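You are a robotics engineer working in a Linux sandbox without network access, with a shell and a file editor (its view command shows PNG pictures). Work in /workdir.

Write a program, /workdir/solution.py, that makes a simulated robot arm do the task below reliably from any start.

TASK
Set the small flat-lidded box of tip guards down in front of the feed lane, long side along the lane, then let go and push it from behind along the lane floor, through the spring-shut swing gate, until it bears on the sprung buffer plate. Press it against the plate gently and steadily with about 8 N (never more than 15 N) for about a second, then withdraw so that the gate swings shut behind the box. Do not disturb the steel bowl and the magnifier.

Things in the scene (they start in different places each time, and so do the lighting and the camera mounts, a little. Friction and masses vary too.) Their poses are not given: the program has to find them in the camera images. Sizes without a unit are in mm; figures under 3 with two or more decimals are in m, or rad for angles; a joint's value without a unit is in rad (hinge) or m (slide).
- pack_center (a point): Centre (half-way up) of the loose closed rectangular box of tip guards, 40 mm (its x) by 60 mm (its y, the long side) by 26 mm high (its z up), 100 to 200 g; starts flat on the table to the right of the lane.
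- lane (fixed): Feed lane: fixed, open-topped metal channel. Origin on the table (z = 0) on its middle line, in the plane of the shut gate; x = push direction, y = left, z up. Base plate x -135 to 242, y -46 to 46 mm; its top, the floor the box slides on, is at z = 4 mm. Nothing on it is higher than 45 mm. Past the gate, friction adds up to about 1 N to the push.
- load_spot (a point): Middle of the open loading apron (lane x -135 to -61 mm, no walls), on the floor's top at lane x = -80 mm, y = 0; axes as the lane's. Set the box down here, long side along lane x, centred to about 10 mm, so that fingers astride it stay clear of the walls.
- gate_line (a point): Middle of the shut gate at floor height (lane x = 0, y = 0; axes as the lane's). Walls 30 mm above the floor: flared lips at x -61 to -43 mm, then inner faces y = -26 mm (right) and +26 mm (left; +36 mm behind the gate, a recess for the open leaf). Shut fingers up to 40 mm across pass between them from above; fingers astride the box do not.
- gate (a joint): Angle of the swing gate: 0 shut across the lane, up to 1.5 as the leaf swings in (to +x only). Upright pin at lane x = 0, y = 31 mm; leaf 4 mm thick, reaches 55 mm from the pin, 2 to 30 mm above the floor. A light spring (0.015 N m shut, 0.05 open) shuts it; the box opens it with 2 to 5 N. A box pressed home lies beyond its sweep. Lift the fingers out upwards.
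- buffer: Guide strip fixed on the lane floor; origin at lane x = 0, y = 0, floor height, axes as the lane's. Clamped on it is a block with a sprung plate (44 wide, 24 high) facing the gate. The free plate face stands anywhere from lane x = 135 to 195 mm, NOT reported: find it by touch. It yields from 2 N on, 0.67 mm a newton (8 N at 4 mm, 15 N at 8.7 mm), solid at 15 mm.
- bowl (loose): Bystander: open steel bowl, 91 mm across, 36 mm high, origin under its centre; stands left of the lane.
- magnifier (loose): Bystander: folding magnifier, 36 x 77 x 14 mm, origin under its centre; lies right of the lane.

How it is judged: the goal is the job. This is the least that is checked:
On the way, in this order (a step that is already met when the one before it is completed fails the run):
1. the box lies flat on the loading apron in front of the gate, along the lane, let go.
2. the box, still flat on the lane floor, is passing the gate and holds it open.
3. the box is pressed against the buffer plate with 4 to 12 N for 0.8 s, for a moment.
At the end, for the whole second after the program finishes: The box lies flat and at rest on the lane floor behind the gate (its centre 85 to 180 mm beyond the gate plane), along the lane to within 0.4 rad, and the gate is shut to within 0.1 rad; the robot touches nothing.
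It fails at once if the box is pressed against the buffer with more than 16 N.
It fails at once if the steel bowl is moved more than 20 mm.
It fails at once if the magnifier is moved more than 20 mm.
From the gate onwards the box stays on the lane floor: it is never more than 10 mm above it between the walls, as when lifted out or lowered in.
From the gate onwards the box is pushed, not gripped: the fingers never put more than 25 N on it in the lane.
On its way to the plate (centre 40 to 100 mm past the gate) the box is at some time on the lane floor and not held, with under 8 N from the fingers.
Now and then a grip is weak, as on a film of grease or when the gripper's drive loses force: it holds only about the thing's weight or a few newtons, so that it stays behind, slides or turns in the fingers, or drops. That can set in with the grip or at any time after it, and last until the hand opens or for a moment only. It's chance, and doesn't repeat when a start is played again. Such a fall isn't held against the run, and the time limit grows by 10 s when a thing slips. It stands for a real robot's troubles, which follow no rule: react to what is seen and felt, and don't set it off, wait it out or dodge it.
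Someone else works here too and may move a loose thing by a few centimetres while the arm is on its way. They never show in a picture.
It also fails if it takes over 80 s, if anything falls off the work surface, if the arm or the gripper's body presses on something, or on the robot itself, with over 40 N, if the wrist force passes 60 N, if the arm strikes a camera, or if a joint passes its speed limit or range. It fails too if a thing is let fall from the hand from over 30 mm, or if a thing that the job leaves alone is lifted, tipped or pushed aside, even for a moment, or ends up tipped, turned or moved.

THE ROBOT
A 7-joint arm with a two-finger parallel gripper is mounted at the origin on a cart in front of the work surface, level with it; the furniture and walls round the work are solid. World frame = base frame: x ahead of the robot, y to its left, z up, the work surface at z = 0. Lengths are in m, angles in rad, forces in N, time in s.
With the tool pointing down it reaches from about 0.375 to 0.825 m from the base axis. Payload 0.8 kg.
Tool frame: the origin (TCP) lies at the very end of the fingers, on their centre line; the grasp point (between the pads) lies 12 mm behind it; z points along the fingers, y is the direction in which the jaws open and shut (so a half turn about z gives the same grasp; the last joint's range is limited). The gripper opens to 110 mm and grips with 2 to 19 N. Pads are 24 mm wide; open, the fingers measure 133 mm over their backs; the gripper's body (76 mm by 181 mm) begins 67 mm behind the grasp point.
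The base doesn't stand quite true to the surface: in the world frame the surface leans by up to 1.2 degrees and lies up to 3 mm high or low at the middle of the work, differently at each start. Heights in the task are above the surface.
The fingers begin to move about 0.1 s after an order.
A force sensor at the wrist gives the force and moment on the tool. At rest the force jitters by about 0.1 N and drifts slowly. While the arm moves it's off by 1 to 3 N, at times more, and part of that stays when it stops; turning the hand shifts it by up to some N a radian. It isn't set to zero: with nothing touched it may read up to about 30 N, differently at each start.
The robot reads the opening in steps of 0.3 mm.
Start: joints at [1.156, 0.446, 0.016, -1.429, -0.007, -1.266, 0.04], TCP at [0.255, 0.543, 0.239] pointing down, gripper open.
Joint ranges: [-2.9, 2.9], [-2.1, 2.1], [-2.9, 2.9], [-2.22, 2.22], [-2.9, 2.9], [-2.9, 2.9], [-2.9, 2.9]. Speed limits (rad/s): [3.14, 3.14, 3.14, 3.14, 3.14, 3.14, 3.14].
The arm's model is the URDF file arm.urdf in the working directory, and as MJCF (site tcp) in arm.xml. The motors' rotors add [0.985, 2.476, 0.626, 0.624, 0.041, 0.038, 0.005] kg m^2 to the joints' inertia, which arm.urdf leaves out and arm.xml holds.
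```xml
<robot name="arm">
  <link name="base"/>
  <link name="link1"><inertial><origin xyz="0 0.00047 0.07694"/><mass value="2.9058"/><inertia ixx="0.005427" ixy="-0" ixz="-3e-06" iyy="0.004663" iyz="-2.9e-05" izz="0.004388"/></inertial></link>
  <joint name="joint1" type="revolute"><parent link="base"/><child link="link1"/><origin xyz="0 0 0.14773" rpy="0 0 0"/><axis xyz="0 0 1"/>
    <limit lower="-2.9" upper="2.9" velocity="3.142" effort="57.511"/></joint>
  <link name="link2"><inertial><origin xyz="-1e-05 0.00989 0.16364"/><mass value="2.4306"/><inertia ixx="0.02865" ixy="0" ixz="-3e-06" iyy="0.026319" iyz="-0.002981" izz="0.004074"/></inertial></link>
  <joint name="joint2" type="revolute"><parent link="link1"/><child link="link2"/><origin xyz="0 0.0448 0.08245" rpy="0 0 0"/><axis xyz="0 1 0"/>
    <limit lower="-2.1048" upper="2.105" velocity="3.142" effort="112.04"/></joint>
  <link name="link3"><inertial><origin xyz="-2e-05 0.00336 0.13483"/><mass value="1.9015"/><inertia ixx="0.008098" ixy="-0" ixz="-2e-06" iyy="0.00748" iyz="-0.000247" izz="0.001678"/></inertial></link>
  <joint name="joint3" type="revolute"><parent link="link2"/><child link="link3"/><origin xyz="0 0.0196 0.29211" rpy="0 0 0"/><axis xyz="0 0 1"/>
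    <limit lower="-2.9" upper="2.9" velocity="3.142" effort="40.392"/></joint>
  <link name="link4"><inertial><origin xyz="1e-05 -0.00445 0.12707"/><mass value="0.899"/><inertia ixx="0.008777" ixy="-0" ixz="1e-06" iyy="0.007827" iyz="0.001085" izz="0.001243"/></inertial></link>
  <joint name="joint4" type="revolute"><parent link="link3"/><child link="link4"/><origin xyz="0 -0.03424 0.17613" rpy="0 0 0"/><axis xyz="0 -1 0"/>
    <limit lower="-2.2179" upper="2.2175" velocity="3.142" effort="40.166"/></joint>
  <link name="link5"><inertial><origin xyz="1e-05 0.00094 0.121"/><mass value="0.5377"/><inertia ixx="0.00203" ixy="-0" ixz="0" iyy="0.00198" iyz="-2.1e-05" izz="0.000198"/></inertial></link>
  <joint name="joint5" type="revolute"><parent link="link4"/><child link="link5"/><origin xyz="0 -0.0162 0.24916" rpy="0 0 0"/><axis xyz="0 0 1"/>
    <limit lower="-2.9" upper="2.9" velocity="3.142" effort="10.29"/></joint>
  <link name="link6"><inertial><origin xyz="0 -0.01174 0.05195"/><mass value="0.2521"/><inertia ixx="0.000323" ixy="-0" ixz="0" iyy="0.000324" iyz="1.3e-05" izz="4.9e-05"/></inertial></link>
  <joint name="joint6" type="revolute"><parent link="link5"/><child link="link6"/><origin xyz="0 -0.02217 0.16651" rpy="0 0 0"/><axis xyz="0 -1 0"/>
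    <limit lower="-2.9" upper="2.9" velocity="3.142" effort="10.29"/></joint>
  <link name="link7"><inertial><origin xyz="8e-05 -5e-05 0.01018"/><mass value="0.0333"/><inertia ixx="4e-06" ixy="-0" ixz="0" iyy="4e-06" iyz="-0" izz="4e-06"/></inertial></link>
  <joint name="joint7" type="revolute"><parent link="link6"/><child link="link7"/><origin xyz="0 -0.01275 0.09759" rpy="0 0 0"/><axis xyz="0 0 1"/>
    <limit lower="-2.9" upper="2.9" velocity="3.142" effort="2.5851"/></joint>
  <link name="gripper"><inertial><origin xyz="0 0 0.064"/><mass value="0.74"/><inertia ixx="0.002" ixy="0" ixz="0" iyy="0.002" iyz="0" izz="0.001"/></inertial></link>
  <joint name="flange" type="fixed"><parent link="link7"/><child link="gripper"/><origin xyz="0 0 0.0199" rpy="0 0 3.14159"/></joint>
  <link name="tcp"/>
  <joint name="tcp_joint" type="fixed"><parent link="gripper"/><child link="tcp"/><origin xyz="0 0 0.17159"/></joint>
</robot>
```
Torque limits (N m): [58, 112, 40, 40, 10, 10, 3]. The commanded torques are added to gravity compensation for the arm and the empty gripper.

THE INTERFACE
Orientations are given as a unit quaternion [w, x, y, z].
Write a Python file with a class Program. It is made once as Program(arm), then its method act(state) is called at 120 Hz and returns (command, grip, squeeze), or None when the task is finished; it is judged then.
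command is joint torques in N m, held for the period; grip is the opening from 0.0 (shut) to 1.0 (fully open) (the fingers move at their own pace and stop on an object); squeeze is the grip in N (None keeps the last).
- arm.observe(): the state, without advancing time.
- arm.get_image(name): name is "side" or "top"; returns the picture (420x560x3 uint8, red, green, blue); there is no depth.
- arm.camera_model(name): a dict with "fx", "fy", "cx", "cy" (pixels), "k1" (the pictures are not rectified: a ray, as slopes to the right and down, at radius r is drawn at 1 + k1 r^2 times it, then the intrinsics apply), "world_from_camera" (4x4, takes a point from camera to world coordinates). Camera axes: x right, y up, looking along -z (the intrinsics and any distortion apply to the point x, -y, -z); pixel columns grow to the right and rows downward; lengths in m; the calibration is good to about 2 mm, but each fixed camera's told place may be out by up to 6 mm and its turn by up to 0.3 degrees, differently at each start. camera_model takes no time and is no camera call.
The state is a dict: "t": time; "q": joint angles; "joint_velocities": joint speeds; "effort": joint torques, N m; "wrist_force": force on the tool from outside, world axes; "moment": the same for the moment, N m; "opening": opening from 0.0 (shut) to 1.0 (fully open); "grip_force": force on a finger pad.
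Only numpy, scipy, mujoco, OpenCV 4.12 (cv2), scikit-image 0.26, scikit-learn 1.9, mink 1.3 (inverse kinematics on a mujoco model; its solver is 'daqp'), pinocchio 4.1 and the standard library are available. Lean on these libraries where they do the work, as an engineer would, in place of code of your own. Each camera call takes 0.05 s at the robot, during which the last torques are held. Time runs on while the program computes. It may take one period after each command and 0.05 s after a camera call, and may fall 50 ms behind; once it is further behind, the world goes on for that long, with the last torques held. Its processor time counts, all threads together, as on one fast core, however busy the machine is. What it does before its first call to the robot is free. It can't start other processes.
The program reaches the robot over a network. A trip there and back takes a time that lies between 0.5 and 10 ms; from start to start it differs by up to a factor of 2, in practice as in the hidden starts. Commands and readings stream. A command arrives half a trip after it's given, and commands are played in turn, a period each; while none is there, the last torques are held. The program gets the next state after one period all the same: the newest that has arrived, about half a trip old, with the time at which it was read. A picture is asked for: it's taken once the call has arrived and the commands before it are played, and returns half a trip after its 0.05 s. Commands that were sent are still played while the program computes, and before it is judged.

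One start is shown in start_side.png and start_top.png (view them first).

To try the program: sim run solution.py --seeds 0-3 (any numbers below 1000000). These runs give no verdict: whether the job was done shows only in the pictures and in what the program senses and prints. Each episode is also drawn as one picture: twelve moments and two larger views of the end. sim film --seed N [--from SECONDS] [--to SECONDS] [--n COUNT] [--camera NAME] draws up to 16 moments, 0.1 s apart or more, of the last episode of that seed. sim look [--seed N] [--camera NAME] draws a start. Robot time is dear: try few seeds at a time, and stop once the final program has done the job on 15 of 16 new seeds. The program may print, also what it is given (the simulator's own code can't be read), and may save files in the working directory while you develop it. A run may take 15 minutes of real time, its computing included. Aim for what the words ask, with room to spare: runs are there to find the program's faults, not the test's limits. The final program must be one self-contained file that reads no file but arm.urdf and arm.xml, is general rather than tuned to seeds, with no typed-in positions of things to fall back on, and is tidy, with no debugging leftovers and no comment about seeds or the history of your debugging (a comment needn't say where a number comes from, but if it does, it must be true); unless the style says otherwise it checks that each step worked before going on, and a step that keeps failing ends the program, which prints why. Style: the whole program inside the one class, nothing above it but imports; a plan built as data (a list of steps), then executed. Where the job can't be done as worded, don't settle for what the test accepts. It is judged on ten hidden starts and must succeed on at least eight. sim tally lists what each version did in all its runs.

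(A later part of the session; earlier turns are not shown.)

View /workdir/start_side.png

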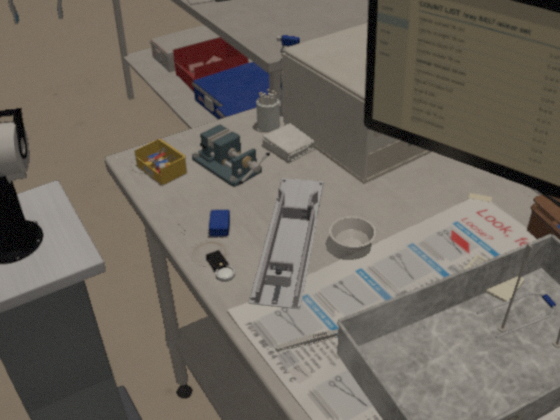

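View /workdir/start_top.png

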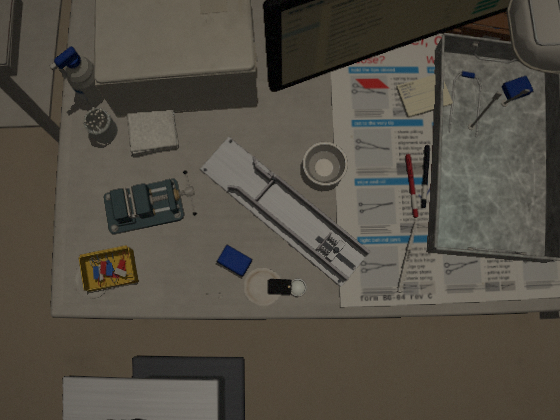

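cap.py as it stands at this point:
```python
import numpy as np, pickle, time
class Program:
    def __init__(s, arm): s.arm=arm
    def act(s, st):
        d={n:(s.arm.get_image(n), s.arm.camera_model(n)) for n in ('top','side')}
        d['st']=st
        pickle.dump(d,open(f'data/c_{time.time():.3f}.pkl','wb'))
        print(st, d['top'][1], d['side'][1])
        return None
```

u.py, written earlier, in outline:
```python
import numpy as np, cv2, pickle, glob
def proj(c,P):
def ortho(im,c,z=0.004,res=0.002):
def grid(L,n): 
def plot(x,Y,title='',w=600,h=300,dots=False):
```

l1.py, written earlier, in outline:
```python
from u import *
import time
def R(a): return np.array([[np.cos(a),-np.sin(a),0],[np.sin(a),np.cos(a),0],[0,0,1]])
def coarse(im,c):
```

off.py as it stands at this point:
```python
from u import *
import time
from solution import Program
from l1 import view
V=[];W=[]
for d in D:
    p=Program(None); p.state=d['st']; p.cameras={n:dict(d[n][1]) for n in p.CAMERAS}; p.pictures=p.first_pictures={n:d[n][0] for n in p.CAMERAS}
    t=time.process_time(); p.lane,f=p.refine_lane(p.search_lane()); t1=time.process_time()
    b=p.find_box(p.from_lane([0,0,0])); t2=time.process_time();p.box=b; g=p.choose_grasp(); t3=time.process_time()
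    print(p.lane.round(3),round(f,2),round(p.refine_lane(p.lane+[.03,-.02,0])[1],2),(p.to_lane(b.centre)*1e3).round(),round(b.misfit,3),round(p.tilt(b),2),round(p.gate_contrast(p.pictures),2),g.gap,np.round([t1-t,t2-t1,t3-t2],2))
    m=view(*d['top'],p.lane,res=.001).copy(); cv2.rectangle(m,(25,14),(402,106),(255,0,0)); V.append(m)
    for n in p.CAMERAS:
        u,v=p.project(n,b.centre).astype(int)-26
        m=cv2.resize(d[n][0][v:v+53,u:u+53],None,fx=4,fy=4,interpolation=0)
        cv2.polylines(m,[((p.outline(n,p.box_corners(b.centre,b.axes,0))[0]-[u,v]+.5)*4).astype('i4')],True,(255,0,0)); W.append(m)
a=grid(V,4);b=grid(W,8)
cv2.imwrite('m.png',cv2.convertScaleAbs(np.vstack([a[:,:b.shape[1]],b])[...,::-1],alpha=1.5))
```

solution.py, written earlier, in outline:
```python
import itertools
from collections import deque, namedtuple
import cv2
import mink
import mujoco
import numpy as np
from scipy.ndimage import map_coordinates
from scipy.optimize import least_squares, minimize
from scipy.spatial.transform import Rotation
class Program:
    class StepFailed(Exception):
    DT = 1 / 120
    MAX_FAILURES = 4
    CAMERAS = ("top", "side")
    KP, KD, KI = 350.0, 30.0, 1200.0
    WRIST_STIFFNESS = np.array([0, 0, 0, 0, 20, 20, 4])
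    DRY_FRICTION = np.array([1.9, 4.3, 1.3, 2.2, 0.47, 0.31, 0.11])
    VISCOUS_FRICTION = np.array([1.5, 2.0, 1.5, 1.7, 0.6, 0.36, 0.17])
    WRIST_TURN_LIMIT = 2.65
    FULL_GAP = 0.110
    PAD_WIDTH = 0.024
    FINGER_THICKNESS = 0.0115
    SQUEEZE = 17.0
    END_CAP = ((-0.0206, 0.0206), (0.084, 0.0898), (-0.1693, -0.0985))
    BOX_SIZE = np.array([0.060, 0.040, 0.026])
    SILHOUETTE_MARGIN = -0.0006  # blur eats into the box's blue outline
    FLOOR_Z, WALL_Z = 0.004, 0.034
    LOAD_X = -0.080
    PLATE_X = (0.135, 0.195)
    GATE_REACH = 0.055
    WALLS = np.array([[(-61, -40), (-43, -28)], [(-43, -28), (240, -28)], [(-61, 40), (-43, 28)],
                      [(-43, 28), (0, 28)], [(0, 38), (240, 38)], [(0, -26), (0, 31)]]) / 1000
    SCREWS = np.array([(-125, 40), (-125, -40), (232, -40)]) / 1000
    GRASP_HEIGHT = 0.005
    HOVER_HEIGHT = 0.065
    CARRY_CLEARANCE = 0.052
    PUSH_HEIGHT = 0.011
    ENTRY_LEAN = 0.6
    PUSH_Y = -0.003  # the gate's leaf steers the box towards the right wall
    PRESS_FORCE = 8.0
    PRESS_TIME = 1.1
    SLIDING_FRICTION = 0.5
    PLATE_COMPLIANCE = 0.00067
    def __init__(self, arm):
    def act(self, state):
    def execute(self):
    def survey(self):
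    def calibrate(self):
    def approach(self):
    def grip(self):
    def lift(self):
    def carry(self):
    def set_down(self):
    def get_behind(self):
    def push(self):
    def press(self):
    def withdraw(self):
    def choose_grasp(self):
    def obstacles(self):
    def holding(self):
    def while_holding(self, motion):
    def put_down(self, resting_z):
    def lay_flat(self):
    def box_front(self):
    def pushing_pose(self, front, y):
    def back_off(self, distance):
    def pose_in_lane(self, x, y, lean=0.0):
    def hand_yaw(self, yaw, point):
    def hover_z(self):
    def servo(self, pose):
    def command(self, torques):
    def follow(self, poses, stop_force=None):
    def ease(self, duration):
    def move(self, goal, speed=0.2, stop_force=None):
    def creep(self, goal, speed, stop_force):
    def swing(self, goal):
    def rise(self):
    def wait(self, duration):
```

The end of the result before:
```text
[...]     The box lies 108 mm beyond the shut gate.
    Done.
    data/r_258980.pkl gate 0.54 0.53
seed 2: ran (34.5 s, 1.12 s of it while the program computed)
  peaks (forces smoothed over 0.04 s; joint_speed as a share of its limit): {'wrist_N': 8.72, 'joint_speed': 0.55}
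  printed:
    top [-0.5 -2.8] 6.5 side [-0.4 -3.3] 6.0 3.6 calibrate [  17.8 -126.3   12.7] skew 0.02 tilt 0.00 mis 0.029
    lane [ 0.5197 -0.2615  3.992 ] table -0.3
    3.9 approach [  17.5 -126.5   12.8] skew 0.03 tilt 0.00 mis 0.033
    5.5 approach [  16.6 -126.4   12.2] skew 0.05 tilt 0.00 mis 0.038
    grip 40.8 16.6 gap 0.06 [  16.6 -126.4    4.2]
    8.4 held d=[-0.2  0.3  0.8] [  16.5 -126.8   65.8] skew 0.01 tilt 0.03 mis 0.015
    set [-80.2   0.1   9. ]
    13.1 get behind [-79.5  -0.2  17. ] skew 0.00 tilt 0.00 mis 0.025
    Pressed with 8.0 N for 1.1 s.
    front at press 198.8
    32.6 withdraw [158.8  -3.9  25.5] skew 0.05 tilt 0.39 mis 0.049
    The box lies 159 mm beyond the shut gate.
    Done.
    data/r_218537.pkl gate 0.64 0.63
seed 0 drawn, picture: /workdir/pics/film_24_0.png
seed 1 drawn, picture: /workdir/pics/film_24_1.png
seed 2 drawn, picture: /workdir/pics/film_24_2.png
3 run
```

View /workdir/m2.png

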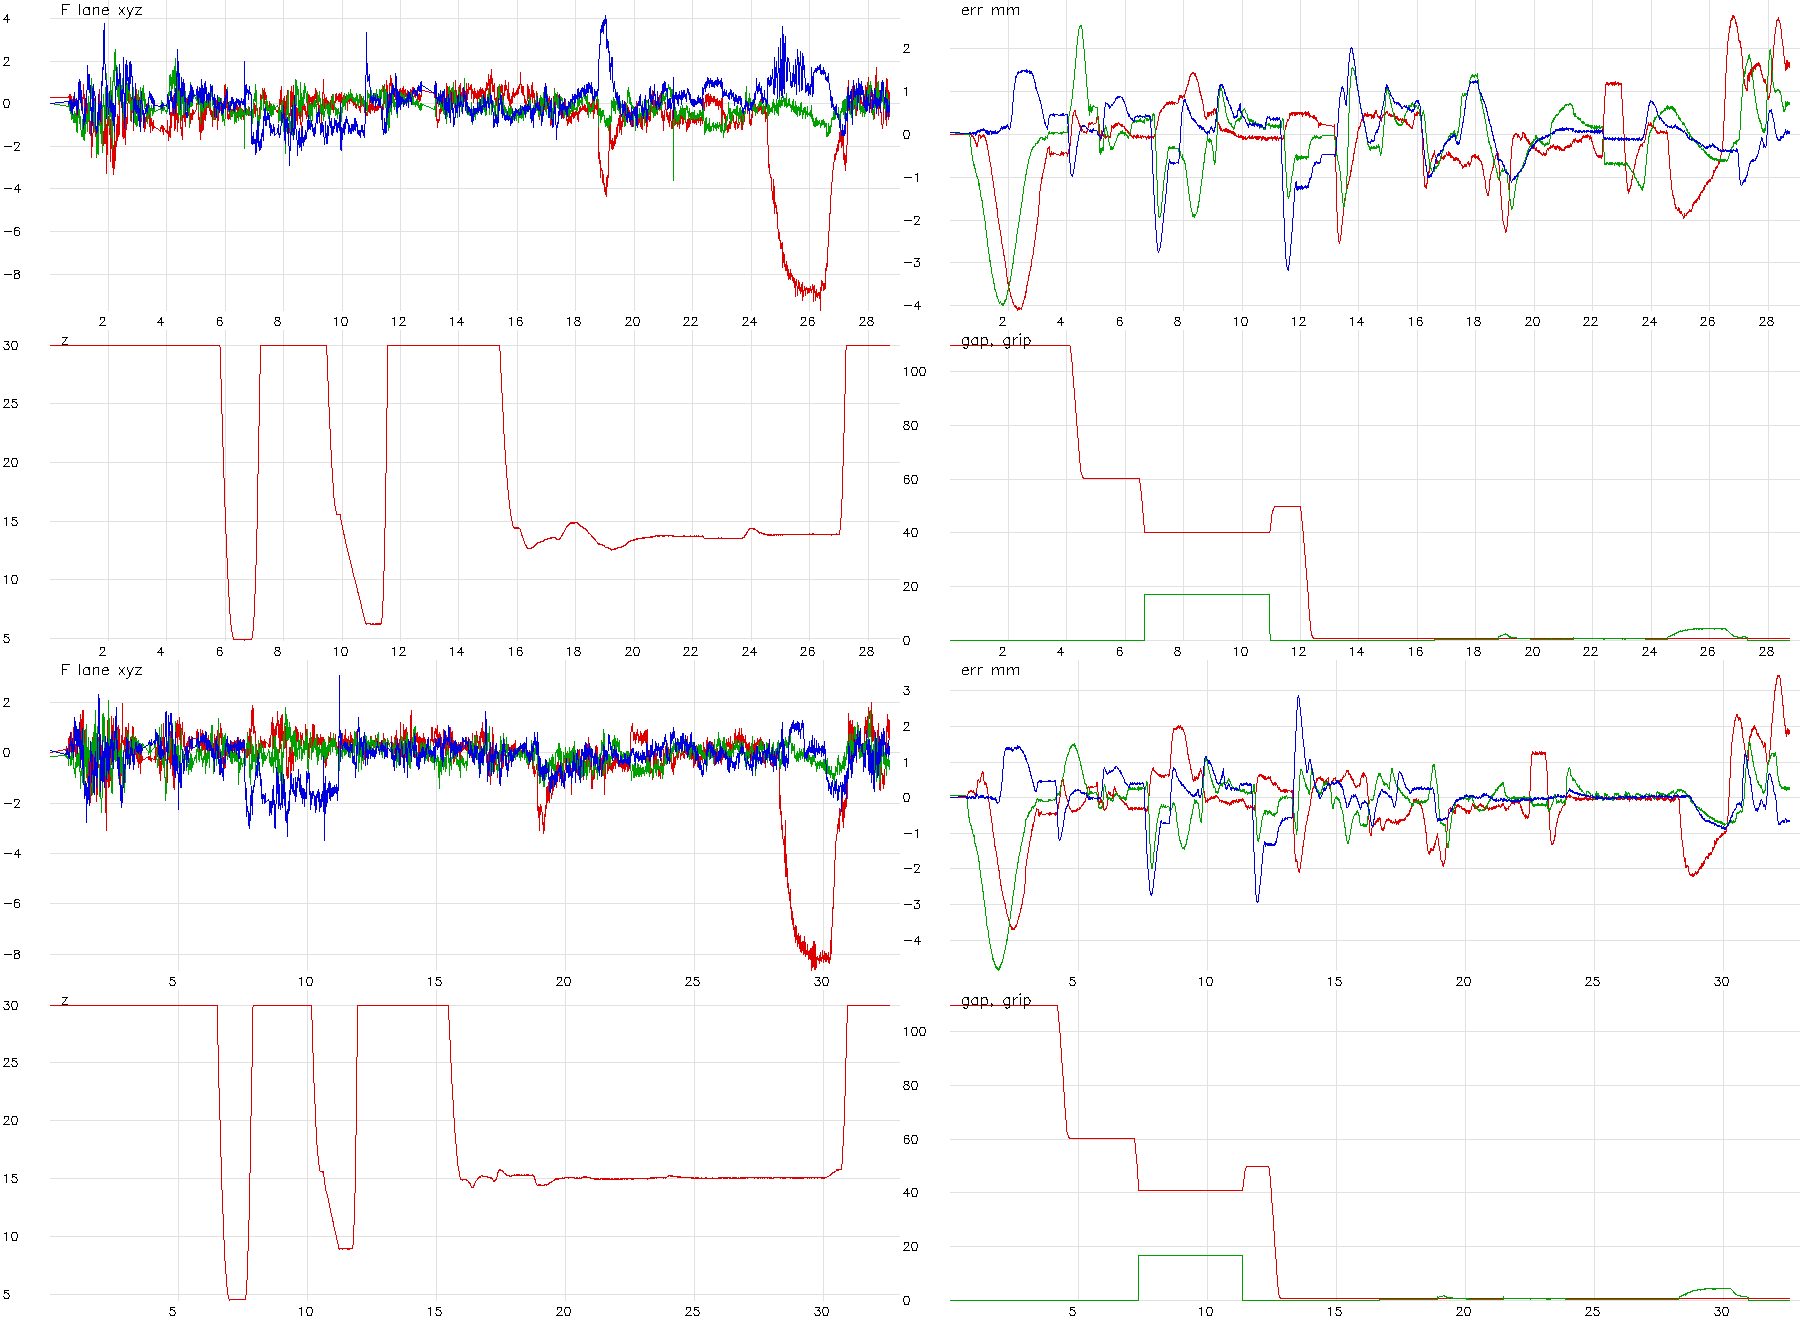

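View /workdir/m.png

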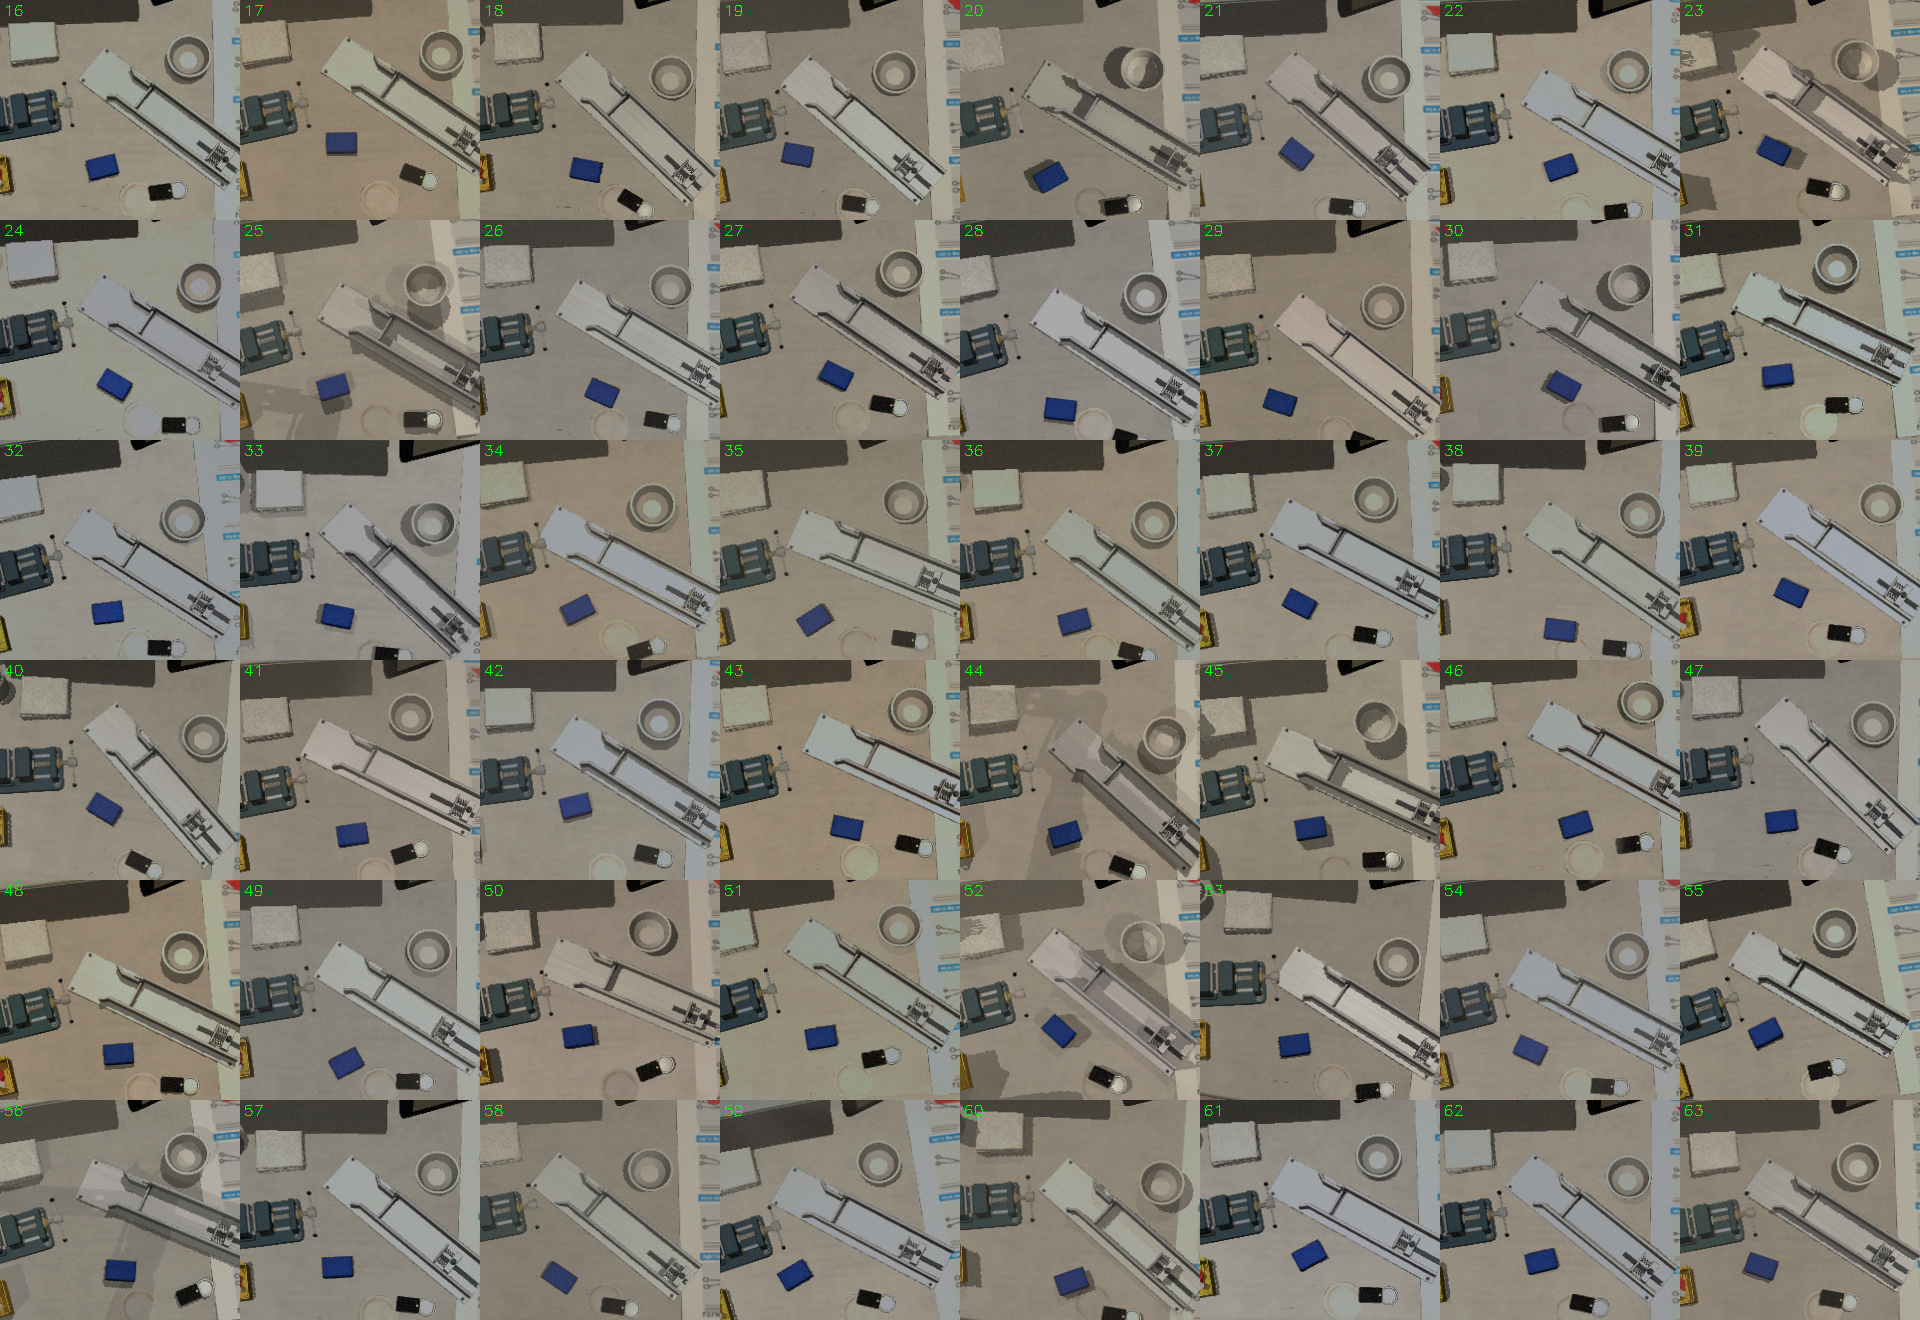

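```bash
cd /workdir; sim run cap.py --seeds 20,23,25,30,33,44,45,52,56 | grep -c ran; cat > off.py <<'E'
from u import *
from solution import Program
from l1 import view
V=[]
for d in D[:1]+D[16:]:
    p=Program(None); p.state=d['st']; p.cameras={n:dict(d[n][1]) for n in p.CAMERAS}; p.pictures=p.first_pictures={n:d[n][0] for n in p.CAMERAS}
    p.lane,f=p.refine_lane(p.search_lane())
    print(p.lane.round(3),round(f,2),round(p.gate_contrast(p.pictures),2))
    m=view(*d['top'],p.lane,res=.0005).copy(); cv2.rectangle(m,(50,28),(804,212),(255,0,0)); V.append(m)
cv2.imwrite('m.png',cv2.convertScaleAbs(grid(V,2)[...,::-1],alpha=1.5))
E
python off.py; cat > lk.py <<'E'
from u import *
import sys
from solution import Program
V=[]
for a in sys.argv[1:]:
    f,k=a.split(':'); L,P=pickle.load(open(f'data/r_{f}.pkl','rb')); d=P[int(k)]; p=Program(None); p.__dict__.update(d)
    for n in p.CAMERAS:
        im=d['pictures'][n].copy(); u,v=p.project(n,p.from_lane([.03,-.04,0])).astype(int)
        m=cv2.resize(im[v-75:v+75,u-75:u+75],None,fx=3,fy=3,interpolation=cv2.INTER_CUBIC); h=cv2.resize(p.hidden_pixels(n,True)[v-75:v+75,u-75:u+75],None,fx=3,fy=3,interpolation=0)
        cv2.drawContours(m,cv2.findContours(h,cv2.RETR_LIST,1)[0],-1,(0,150,0)); V.append(m)
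cv2.imwrite('m2.png',cv2.convertScaleAbs(grid(V,4)[...,::-1],alpha=1.4))
E
python lk.py 258980:-1 218537:-1 258980:-2 258980:-3 258980:-4 237707:-4
```

View /workdir/m.png

View /workdir/m2.png

```text
9
[ 0.532 -0.215  4.297] 0.57 0.25
[ 0.521 -0.258  4.147] 0.69 0.04
[ 0.512 -0.258  4.174] 0.57 0.23
[ 0.759 -0.292  5.08 ] 0.33 -0.0
[ 0.509 -0.281  4.097] 0.67 0.48
[ 0.761 -0.288  5.091] 0.33 -0.01
[ 0.546 -0.253  4.249] 0.8 0.59
[ 0.754 -0.291  5.084] 0.35 -0.02
[ 0.532 -0.246  4.055] 0.64 0.39
[ 0.551 -0.285  4.216] 0.75 0.47
```

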